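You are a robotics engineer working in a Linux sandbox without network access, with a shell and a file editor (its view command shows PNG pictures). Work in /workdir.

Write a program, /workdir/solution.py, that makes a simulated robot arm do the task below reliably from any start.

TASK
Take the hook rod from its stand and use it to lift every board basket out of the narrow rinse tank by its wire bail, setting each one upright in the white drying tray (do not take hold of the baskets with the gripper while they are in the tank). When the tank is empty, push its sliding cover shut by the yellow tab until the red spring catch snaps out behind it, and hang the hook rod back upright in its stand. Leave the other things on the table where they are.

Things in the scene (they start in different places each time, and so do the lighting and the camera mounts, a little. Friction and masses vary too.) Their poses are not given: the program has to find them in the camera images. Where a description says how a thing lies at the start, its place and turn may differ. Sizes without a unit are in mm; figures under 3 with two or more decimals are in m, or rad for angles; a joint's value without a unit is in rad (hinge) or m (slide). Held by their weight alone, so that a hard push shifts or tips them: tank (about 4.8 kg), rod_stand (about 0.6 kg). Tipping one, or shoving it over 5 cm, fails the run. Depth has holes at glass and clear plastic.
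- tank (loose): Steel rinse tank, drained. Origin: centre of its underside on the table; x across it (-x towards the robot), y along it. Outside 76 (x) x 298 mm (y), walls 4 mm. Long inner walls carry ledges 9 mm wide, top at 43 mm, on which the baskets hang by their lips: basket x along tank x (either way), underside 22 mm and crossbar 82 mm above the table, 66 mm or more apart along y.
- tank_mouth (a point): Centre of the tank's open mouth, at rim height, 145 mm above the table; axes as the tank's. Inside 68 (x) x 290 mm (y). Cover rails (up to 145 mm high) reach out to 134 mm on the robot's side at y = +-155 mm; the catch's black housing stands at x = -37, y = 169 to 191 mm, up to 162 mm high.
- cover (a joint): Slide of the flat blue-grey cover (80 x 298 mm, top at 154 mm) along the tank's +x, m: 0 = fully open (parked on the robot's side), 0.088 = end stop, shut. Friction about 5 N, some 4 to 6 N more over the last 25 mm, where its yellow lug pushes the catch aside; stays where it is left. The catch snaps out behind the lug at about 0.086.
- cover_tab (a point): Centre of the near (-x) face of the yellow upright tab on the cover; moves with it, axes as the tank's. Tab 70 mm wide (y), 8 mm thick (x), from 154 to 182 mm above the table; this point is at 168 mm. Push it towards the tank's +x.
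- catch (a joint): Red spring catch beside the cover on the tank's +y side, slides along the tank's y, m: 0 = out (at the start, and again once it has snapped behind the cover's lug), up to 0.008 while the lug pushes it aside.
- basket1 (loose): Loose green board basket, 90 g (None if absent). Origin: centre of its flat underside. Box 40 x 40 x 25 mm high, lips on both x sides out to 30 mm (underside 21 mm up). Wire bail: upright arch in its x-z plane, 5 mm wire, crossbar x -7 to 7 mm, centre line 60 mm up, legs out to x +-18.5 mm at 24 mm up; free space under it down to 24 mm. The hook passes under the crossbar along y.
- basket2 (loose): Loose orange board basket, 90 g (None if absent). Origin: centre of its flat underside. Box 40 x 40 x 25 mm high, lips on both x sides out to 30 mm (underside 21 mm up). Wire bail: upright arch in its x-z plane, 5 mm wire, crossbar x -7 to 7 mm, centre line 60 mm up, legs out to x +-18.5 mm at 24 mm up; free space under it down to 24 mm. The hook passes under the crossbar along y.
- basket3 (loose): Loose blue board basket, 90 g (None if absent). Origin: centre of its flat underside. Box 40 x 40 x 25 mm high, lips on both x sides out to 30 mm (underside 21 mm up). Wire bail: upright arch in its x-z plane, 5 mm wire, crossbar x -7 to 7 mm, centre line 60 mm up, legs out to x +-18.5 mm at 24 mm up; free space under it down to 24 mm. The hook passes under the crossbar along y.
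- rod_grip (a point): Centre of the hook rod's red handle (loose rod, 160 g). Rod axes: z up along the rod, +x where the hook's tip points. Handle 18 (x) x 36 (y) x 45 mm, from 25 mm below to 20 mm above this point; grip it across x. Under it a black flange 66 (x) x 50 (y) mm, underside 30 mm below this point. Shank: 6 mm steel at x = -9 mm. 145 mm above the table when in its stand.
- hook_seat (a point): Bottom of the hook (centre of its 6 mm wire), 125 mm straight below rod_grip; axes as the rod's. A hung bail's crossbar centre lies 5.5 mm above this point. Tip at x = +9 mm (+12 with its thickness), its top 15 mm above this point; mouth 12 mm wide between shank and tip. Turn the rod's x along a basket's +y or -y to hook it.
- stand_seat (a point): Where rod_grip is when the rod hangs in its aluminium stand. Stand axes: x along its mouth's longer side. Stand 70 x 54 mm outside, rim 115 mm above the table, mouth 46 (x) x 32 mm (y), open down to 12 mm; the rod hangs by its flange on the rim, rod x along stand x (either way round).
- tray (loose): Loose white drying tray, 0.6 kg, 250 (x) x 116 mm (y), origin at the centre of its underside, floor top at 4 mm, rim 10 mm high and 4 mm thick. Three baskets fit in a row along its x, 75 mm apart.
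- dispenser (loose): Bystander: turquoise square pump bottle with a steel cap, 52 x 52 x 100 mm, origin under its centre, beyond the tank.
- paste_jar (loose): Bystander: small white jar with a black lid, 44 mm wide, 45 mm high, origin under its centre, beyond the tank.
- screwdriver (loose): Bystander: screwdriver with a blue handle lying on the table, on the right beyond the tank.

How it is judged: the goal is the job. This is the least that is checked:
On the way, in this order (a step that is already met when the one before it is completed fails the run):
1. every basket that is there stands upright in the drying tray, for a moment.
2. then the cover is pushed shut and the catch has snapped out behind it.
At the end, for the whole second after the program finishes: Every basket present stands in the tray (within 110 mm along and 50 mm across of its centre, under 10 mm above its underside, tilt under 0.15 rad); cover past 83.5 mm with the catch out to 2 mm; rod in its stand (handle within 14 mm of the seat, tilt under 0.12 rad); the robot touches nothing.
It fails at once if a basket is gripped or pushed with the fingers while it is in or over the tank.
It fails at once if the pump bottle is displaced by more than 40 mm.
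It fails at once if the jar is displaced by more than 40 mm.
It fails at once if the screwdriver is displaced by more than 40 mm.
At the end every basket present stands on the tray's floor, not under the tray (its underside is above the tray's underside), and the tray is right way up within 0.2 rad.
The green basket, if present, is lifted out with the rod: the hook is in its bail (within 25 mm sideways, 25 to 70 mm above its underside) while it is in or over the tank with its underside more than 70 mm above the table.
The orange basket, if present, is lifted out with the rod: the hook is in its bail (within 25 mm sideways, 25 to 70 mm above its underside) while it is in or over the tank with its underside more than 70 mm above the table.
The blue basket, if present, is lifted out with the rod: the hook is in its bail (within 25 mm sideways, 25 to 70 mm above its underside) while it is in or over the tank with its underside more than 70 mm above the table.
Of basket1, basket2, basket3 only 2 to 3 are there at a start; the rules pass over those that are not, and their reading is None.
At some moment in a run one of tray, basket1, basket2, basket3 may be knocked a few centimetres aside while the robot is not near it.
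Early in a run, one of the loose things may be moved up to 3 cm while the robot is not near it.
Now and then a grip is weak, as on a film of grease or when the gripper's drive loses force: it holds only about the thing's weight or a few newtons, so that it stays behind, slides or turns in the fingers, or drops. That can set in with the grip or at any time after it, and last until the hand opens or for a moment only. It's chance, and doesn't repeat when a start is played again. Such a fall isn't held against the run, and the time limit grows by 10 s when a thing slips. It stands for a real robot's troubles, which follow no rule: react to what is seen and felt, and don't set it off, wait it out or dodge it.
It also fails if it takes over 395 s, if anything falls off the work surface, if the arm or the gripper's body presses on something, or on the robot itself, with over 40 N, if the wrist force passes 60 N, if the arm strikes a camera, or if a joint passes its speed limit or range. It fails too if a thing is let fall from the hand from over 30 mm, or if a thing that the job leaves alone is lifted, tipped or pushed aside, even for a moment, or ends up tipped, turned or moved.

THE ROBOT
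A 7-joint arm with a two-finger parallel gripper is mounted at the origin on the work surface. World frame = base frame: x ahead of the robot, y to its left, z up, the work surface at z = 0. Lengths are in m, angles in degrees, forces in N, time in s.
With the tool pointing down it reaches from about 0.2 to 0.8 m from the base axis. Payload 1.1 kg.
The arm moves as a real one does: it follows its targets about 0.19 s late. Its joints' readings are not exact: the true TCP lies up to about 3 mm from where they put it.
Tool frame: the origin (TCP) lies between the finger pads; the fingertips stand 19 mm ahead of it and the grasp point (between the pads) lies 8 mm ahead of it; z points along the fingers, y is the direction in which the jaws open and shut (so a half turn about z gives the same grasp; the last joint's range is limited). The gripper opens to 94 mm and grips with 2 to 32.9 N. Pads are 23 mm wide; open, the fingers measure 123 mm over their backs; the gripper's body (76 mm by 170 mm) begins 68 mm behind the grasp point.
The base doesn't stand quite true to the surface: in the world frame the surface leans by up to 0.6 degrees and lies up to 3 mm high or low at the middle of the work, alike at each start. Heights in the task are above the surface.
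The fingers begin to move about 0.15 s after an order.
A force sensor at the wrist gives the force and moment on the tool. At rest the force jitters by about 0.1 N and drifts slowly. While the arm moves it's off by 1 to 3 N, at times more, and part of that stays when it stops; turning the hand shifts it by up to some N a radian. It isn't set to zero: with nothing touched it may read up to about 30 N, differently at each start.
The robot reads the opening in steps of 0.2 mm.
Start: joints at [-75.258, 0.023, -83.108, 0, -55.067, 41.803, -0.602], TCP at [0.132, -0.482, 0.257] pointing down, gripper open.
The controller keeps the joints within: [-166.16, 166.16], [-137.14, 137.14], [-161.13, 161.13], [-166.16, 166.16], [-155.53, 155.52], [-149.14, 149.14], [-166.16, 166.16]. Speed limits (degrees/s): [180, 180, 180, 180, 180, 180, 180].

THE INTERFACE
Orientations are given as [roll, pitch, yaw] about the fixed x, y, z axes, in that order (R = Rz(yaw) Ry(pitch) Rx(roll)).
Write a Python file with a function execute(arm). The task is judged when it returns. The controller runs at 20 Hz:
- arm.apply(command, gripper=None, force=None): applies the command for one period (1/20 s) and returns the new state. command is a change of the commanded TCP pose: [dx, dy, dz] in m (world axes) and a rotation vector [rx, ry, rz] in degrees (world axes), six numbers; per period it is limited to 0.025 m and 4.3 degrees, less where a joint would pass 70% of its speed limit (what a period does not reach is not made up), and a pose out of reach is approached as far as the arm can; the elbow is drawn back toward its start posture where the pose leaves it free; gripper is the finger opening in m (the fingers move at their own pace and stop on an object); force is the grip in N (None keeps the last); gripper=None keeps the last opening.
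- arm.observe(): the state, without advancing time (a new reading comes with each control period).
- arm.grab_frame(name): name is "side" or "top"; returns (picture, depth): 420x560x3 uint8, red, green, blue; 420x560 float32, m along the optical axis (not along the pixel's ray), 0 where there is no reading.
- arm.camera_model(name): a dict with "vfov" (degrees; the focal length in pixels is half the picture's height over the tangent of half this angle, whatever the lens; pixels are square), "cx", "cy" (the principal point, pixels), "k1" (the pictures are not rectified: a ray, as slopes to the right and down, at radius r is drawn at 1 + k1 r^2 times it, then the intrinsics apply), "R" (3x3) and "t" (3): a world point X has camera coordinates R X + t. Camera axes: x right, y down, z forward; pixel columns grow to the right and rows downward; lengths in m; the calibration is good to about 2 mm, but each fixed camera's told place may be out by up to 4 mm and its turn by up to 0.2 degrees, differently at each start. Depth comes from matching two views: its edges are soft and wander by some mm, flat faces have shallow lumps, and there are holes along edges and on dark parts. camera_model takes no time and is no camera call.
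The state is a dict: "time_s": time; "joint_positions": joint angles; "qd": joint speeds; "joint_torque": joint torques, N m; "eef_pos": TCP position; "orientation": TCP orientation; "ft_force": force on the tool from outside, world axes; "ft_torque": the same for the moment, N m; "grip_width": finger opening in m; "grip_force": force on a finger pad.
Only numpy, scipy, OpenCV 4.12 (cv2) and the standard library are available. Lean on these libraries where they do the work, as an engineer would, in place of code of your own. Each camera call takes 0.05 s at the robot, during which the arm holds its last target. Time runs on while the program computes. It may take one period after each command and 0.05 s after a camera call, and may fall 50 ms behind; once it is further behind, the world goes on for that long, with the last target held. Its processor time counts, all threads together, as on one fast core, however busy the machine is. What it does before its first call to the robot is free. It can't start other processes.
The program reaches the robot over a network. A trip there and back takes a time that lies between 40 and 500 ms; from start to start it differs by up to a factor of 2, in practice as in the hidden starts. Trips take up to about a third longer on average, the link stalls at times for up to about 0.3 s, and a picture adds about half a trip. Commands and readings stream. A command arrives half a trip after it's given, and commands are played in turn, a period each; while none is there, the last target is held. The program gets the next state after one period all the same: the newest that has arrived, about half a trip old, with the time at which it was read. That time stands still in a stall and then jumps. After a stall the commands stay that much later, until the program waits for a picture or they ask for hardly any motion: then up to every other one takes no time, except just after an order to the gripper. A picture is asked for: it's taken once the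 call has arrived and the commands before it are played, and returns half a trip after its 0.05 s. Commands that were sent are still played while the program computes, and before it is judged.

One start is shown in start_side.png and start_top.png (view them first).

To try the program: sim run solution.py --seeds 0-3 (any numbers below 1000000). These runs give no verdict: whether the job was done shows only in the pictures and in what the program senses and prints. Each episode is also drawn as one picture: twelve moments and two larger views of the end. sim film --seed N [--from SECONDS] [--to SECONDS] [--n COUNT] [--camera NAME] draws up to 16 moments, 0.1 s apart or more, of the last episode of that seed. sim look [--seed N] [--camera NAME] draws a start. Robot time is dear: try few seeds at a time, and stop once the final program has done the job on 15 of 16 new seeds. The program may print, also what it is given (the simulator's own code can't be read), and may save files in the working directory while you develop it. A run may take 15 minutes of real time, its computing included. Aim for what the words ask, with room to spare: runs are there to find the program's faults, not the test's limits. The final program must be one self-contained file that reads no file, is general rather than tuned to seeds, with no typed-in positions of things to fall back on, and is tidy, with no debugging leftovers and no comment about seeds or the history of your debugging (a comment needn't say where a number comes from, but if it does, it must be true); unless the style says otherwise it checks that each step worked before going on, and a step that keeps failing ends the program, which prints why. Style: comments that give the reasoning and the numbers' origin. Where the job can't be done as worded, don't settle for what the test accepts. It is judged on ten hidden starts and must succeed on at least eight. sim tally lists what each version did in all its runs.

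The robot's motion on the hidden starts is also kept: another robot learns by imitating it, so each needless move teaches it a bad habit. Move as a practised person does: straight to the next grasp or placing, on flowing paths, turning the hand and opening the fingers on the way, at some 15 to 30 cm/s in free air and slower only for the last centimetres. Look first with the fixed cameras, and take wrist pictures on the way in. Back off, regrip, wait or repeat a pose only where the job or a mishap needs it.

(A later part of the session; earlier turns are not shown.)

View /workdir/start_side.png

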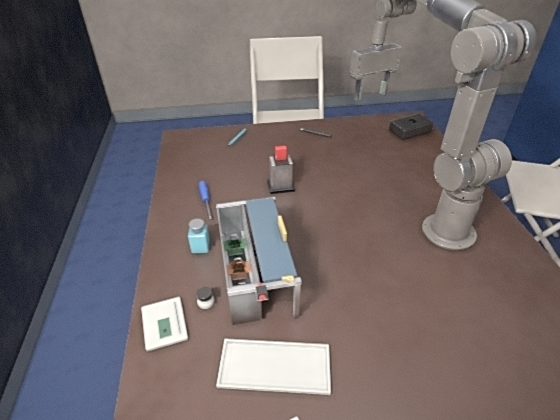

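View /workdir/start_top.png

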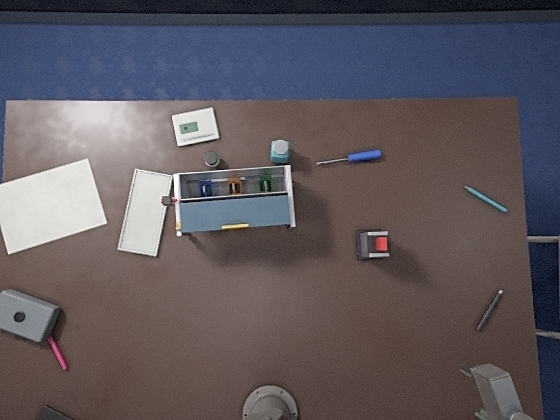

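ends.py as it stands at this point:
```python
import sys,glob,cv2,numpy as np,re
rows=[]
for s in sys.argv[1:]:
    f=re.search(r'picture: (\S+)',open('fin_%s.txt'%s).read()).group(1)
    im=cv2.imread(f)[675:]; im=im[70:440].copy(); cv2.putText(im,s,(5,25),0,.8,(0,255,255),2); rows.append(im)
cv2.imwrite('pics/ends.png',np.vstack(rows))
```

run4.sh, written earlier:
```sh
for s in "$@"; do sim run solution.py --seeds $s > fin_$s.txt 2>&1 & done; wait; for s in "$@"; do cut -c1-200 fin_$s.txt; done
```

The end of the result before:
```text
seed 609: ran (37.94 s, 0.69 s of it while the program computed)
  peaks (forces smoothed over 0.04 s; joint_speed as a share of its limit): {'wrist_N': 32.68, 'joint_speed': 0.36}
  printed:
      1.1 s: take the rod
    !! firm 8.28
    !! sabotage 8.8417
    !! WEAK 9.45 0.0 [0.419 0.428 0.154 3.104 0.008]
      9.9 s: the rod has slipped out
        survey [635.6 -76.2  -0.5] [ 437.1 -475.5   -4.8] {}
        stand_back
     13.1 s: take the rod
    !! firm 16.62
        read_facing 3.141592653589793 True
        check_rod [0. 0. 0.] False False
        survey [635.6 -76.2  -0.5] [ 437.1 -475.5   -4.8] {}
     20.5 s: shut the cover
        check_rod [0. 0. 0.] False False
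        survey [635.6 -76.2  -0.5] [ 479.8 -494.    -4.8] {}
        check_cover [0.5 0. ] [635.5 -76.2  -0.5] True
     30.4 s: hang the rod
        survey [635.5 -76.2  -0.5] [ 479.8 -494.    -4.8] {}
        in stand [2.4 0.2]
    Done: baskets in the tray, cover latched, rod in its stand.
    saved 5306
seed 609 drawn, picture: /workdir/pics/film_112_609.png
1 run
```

```bash
cd /workdir; sh run4.sh 700 701 702 703 | grep -v "drawn\|1 run\|printed"; python3 ends.py 700 701 702 703
```

View /workdir/pics/ends.png

```text
seed 700: ran (71.92 s, 1.39 s of it while the program computed)
  peaks (forces smoothed over 0.04 s; joint_speed as a share of its limit): {'wrist_N': 30.76, 'joint_speed': 0.4}
      1.0 s: take the rod
      9.5 s: hook the orange basket
     18.0 s: set the orange basket down
     23.3 s: hook the green basket
     31.2 s: set the green basket down
     37.5 s: shut the cover
     47.1 s: hook the orange basket
     54.9 s: set the orange basket down
     63.3 s: hang the rod
    Done: baskets in the tray, cover latched, rod in its stand.
seed 701: ran (64.24 s, 1.26 s of it while the program computed)
  peaks (forces smoothed over 0.04 s; joint_speed as a share of its limit): {'wrist_N': 32.26, 'joint_speed': 0.44}
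      0.8 s: take the rod
      6.0 s: take the rod
     11.3 s: hook the green basket
     19.0 s: set the green basket down
     23.3 s: hook the orange basket
     30.1 s: set the orange basket down
     34.7 s: hook the blue basket
     42.1 s: set the blue basket down
     47.8 s: shut the cover
     57.1 s: hang the rod
    Done: baskets in the tray, cover latched, rod in its stand.
seed 702: ran (54.43 s, 1.08 s of it while the program computed)
  peaks (forces smoothed over 0.04 s; joint_speed as a share of its limit): {'wrist_N': 34.08, 'joint_speed': 0.33}
      1.0 s: take the rod
     11.5 s: hook the orange basket
     19.4 s: set the orange basket down
     23.9 s: hook the blue basket
     31.8 s: set the blue basket down
     37.4 s: shut the cover
     47.0 s: hang the rod
    Done: baskets in the tray, cover latched, rod in its stand.
seed 703: ran (66.97 s, 1.4 s of it while the program computed)
  peaks (forces smoothed over 0.04 s; joint_speed as a share of its limit): {'wrist_N': 31.22, 'joint_speed': 0.51}
      0.9 s: take the rod
     10.5 s: hook the orange basket
     17.2 s: set the orange basket down
     21.5 s: hook the blue basket
     28.7 s: set the blue basket down
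     33.0 s: hook the green basket
     41.2 s: set the green basket down
     46.5 s: shut the cover
     55.7 s: hang the rod
    Done: baskets in the tray, cover latched, rod in its stand.
```

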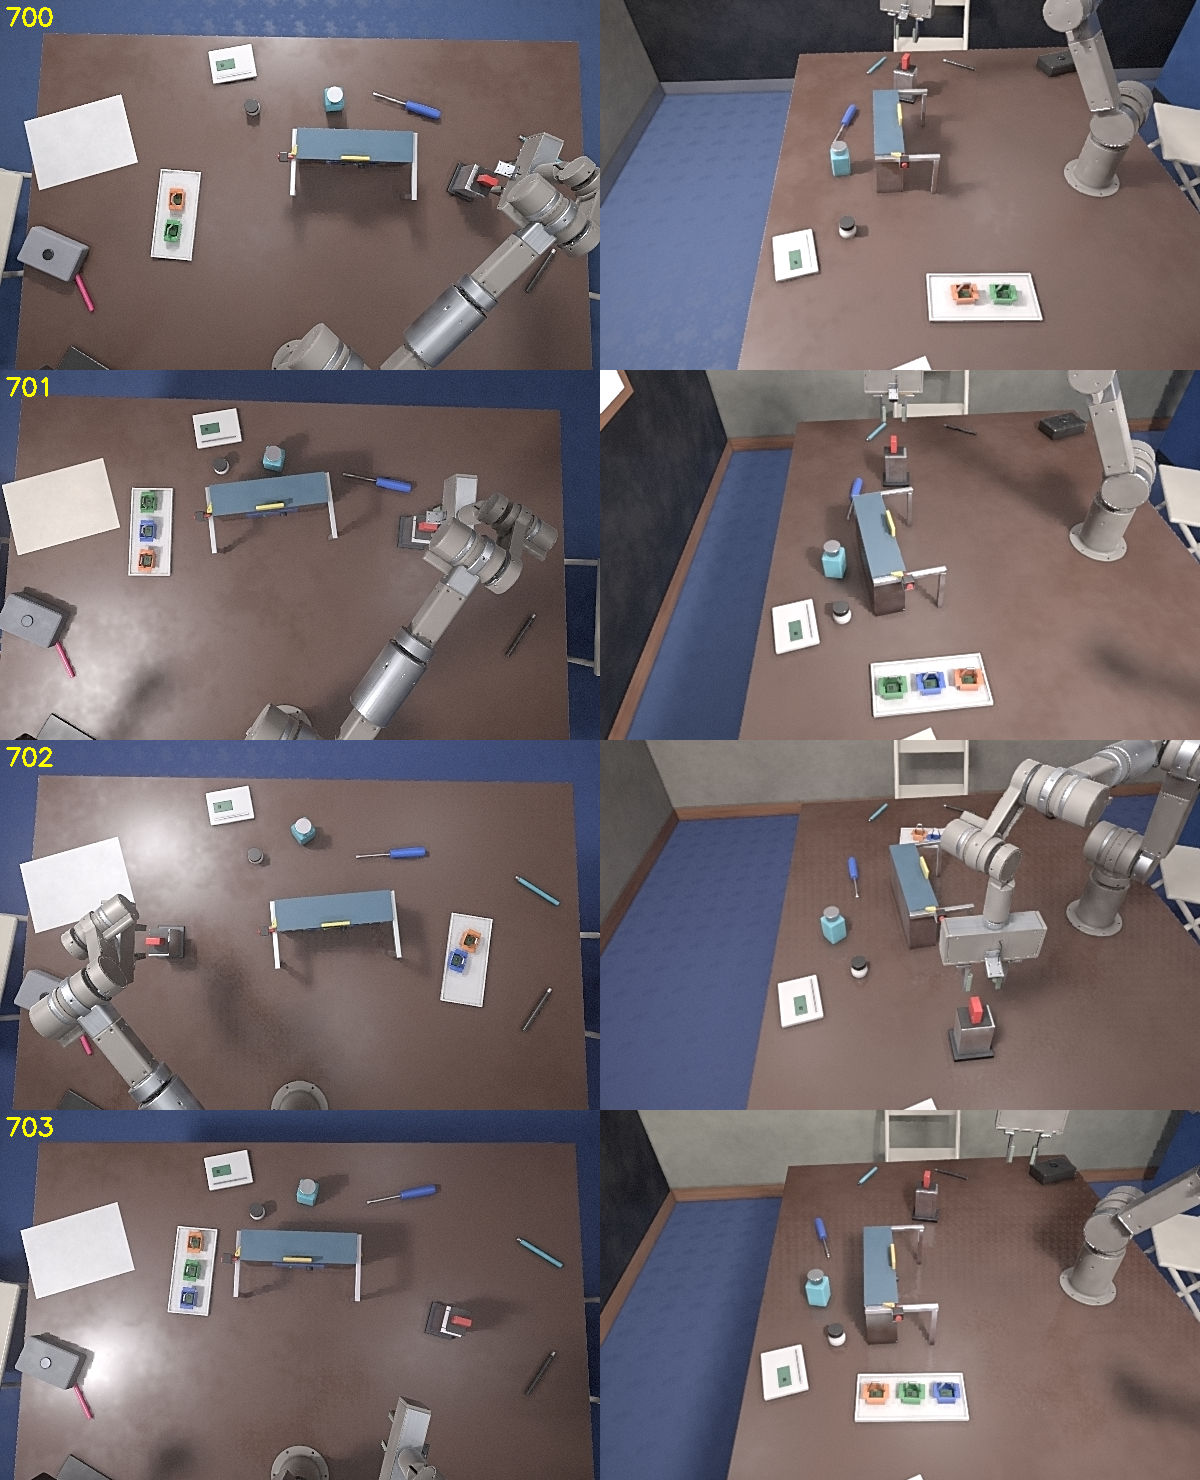

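```bash
cd /workdir; sh run4.sh 704 705 706 707 | grep -v "drawn\|1 run\|printed"; python3 ends.py 704 705 706 707
```

View /workdir/pics/ends.png

```text
seed 704: ran (47.79 s, 0.94 s of it while the program computed)
  peaks (forces smoothed over 0.04 s; joint_speed as a share of its limit): {'wrist_N': 30.76, 'joint_speed': 0.41}
      0.8 s: take the rod
      8.5 s: hook the green basket
     15.7 s: set the green basket down
     19.8 s: hook the blue basket
     26.3 s: set the blue basket down
     31.8 s: shut the cover
     40.9 s: hang the rod
    Done: baskets in the tray, cover latched, rod in its stand.
seed 705: ran (55.52 s, 0.88 s of it while the program computed)
  peaks (forces smoothed over 0.04 s; joint_speed as a share of its limit): {'wrist_N': 30.6, 'joint_speed': 0.44}
      1.1 s: take the rod
     11.3 s: hook the orange basket
     19.4 s: set the orange basket down
     24.1 s: hook the green basket
     32.5 s: set the green basket down
     38.4 s: shut the cover
     47.8 s: hang the rod
    Done: baskets in the tray, cover latched, rod in its stand.
seed 706: ran (51.08 s, 1.07 s of it while the program computed)
  peaks (forces smoothed over 0.04 s; joint_speed as a share of its limit): {'wrist_N': 32.12, 'joint_speed': 0.51}
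      0.8 s: take the rod
     11.9 s: hook the blue basket
     18.5 s: set the blue basket down
     22.7 s: hook the green basket
     29.1 s: set the green basket down
     34.6 s: shut the cover
     44.1 s: hang the rod
    Done: baskets in the tray, cover latched, rod in its stand.
seed 707: ran (65.61 s, 1.52 s of it while the program computed)
  peaks (forces smoothed over 0.04 s; joint_speed as a share of its limit): {'wrist_N': 31.85, 'joint_speed': 0.36}
      1.0 s: take the rod
      8.8 s: hook the green basket
     17.3 s: set the green basket down
     22.2 s: hook the blue basket
     30.2 s: set the blue basket down
     34.9 s: hook the orange basket
     43.5 s: set the orange basket down
     49.4 s: shut the cover
     58.4 s: hang the rod
    Done: baskets in the tray, cover latched, rod in its stand.
```

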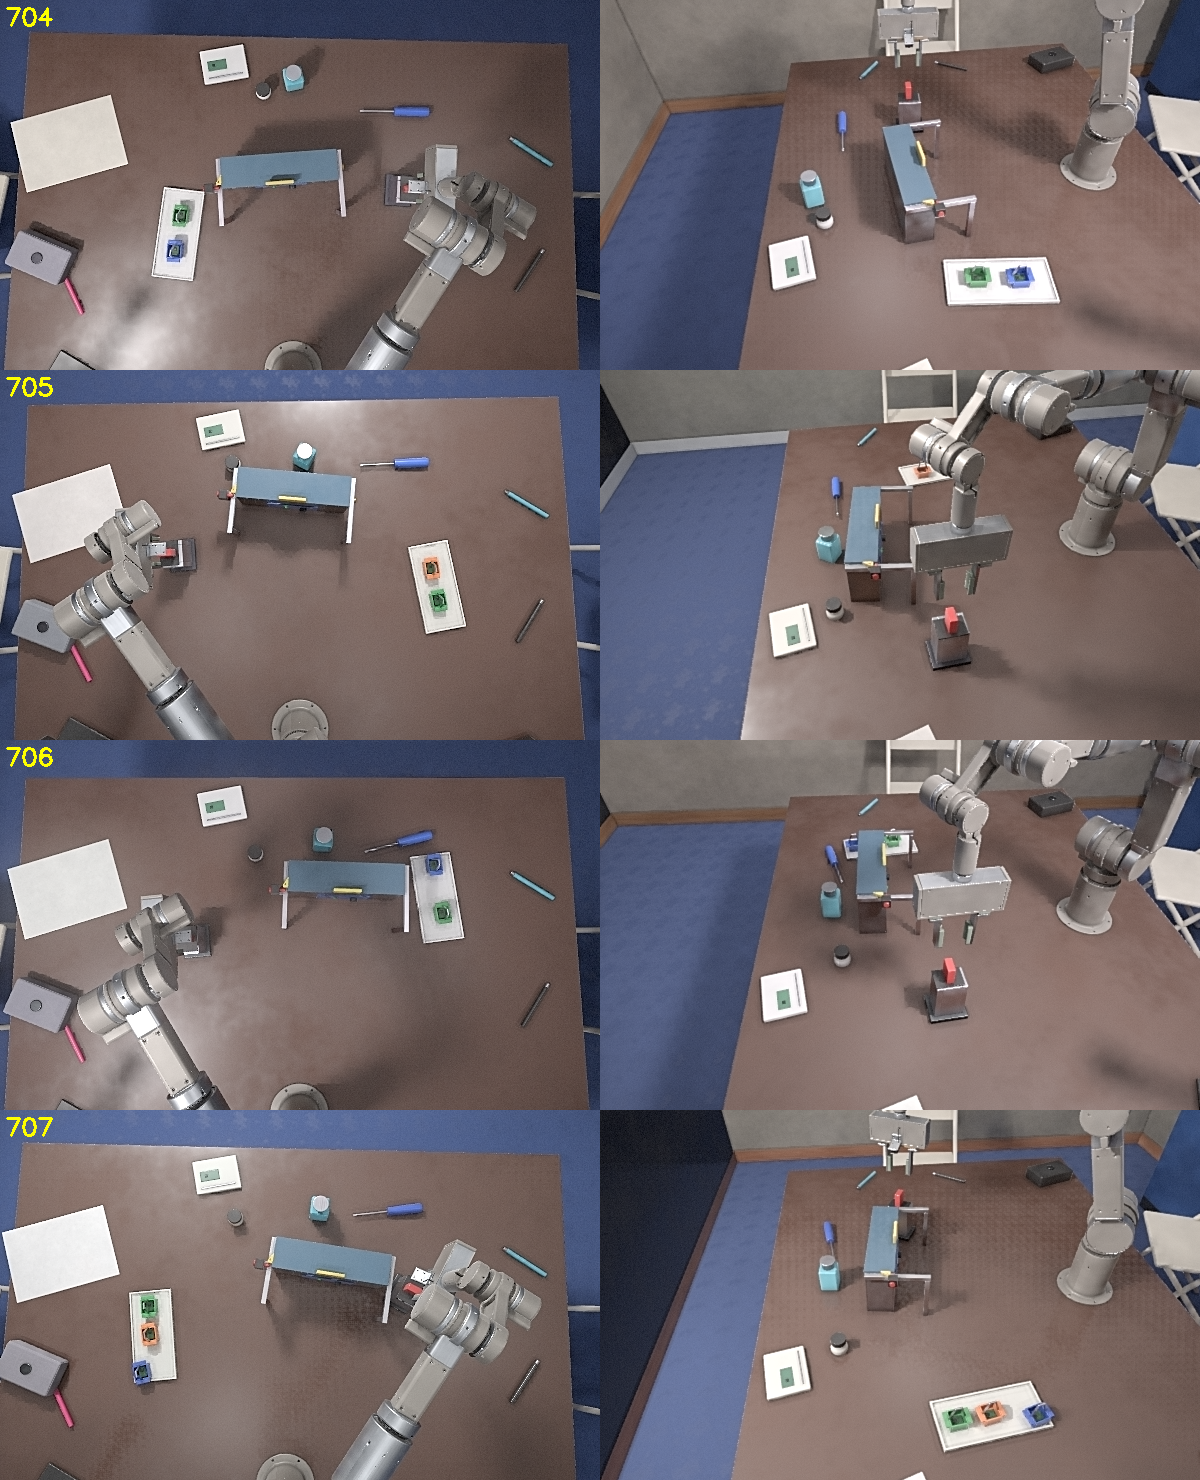

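```bash
cd /workdir; python3 - <<'E'
import cv2,numpy as np
a=cv2.imread('pics/ends.png')
z=lambda x,y:cv2.resize(a[y-30:y+30,x-35:x+35],None,fx=6,fy=6,interpolation=cv2.INTER_CUBIC)
cv2.imwrite('pics/a.png',np.hstack([z(434,872),z(148,1365),z(1030,1412)]))
E
sh run4.sh 708 709 710 711 | grep -v "drawn\|1 run\|printed"; python3 ends.py 708 709 710 711
```

View /workdir/pics/a.png

View /workdir/pics/ends.png

```text
seed 708: ran (62.51 s, 1.36 s of it while the program computed)
  peaks (forces smoothed over 0.04 s; joint_speed as a share of its limit): {'wrist_N': 31.72, 'joint_speed': 0.48}
      0.8 s: take the rod
     10.3 s: hook the blue basket
     17.8 s: set the blue basket down
     22.0 s: hook the orange basket
     28.8 s: set the orange basket down
     33.2 s: hook the green basket
     40.6 s: set the green basket down
     46.4 s: shut the cover
     55.5 s: hang the rod
    Done: baskets in the tray, cover latched, rod in its stand.
seed 709: ran (55.83 s, 0.94 s of it while the program computed)
  peaks (forces smoothed over 0.04 s; joint_speed as a share of its limit): {'wrist_N': 34.69, 'joint_speed': 0.52}
      1.2 s: take the rod
      9.8 s: hook the green basket
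     18.5 s: set the green basket down
     23.7 s: hook the blue basket
     32.3 s: set the blue basket down
     38.4 s: shut the cover
     48.0 s: hang the rod
    Done: baskets in the tray, cover latched, rod in its stand.
seed 710: ran (63.92 s, 1.1 s of it while the program computed)
  peaks (forces smoothed over 0.04 s; joint_speed as a share of its limit): {'wrist_N': 33.5, 'joint_speed': 0.5}
      0.9 s: take the rod
     11.1 s: hook the orange basket
     18.5 s: set the orange basket down
     23.1 s: hook the blue basket
     30.0 s: set the blue basket down
     35.7 s: shut the cover
     47.9 s: hang the rod
     54.0 s: take the rod
     58.8 s: the rod has slipped out
    Done: baskets in the tray, cover latched, rod in its stand.
seed 711: ran (66.43 s, 1.38 s of it while the program computed)
  peaks (forces smoothed over 0.04 s; joint_speed as a share of its limit): {'wrist_N': 32.68, 'joint_speed': 0.5}
      1.0 s: take the rod
     11.1 s: hook the green basket
     18.8 s: set the green basket down
     23.1 s: hook the orange basket
     30.6 s: set the orange basket down
     35.3 s: hook the blue basket
     43.5 s: set the blue basket down
     49.2 s: shut the cover
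     58.9 s: hang the rod
    Done: baskets in the tray, cover latched, rod in its stand.
```

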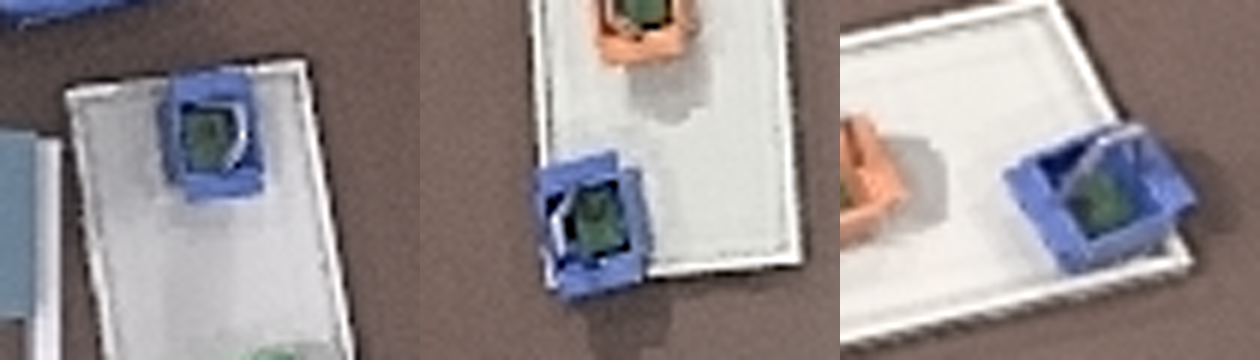

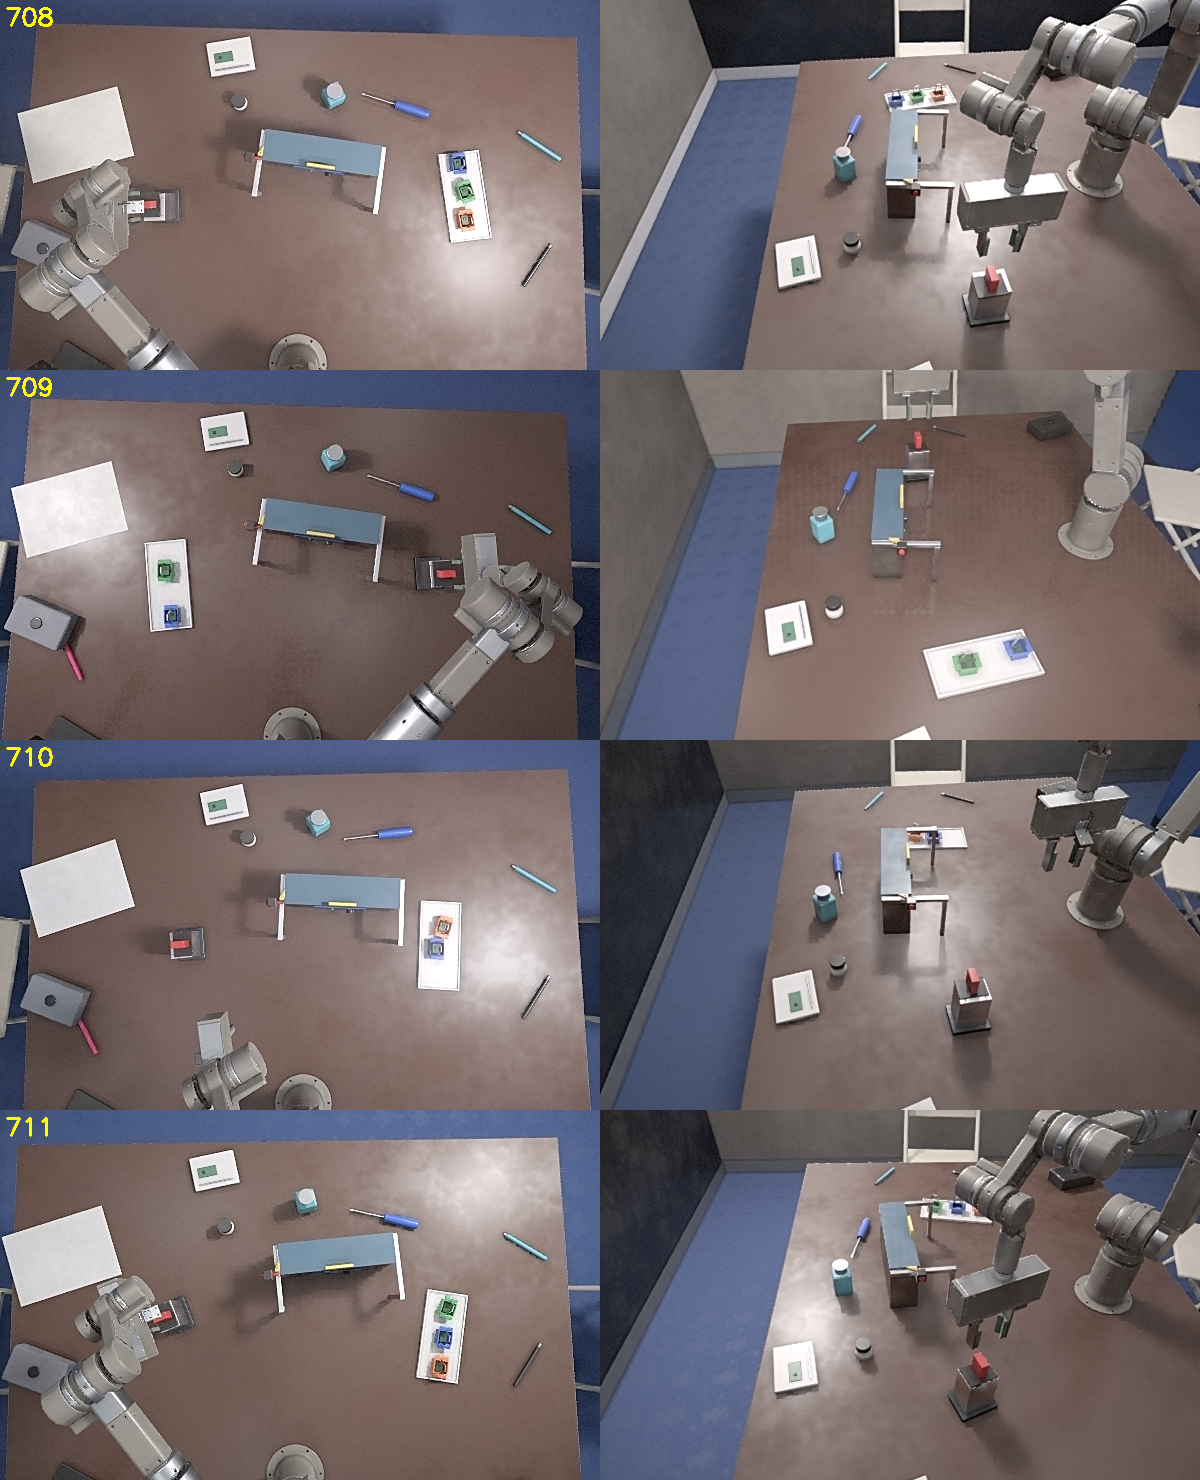

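```bash
cd /workdir; f=$(sim film --seed 710 --from 51.5 --to 60 --n 16 --camera side | awk '{print $2}'); python3 - <<E
import cv2,numpy as np
a=cv2.imread('$f'); print(a.shape)
t=[cv2.resize(a[j*225+95:j*225+215,i*300+145:i*300+225],None,fx=2.4,fy=2.4,interpolation=cv2.INTER_CUBIC) for j in range(4) for i in range(4)]
cv2.imwrite('pics/a.png',np.vstack([np.hstack(t[:8]),np.hstack(t[8:])]))
E
sim tally | tail -1
```

View /workdir/pics/a.png

```text
(900, 1200, 3)
version 34, solution.py as it stands: 12 runs, on seeds 700-711; peak wrist force 35 N, highest fall 2 mm, largest shift of a thing to be left alone 0 mm
```

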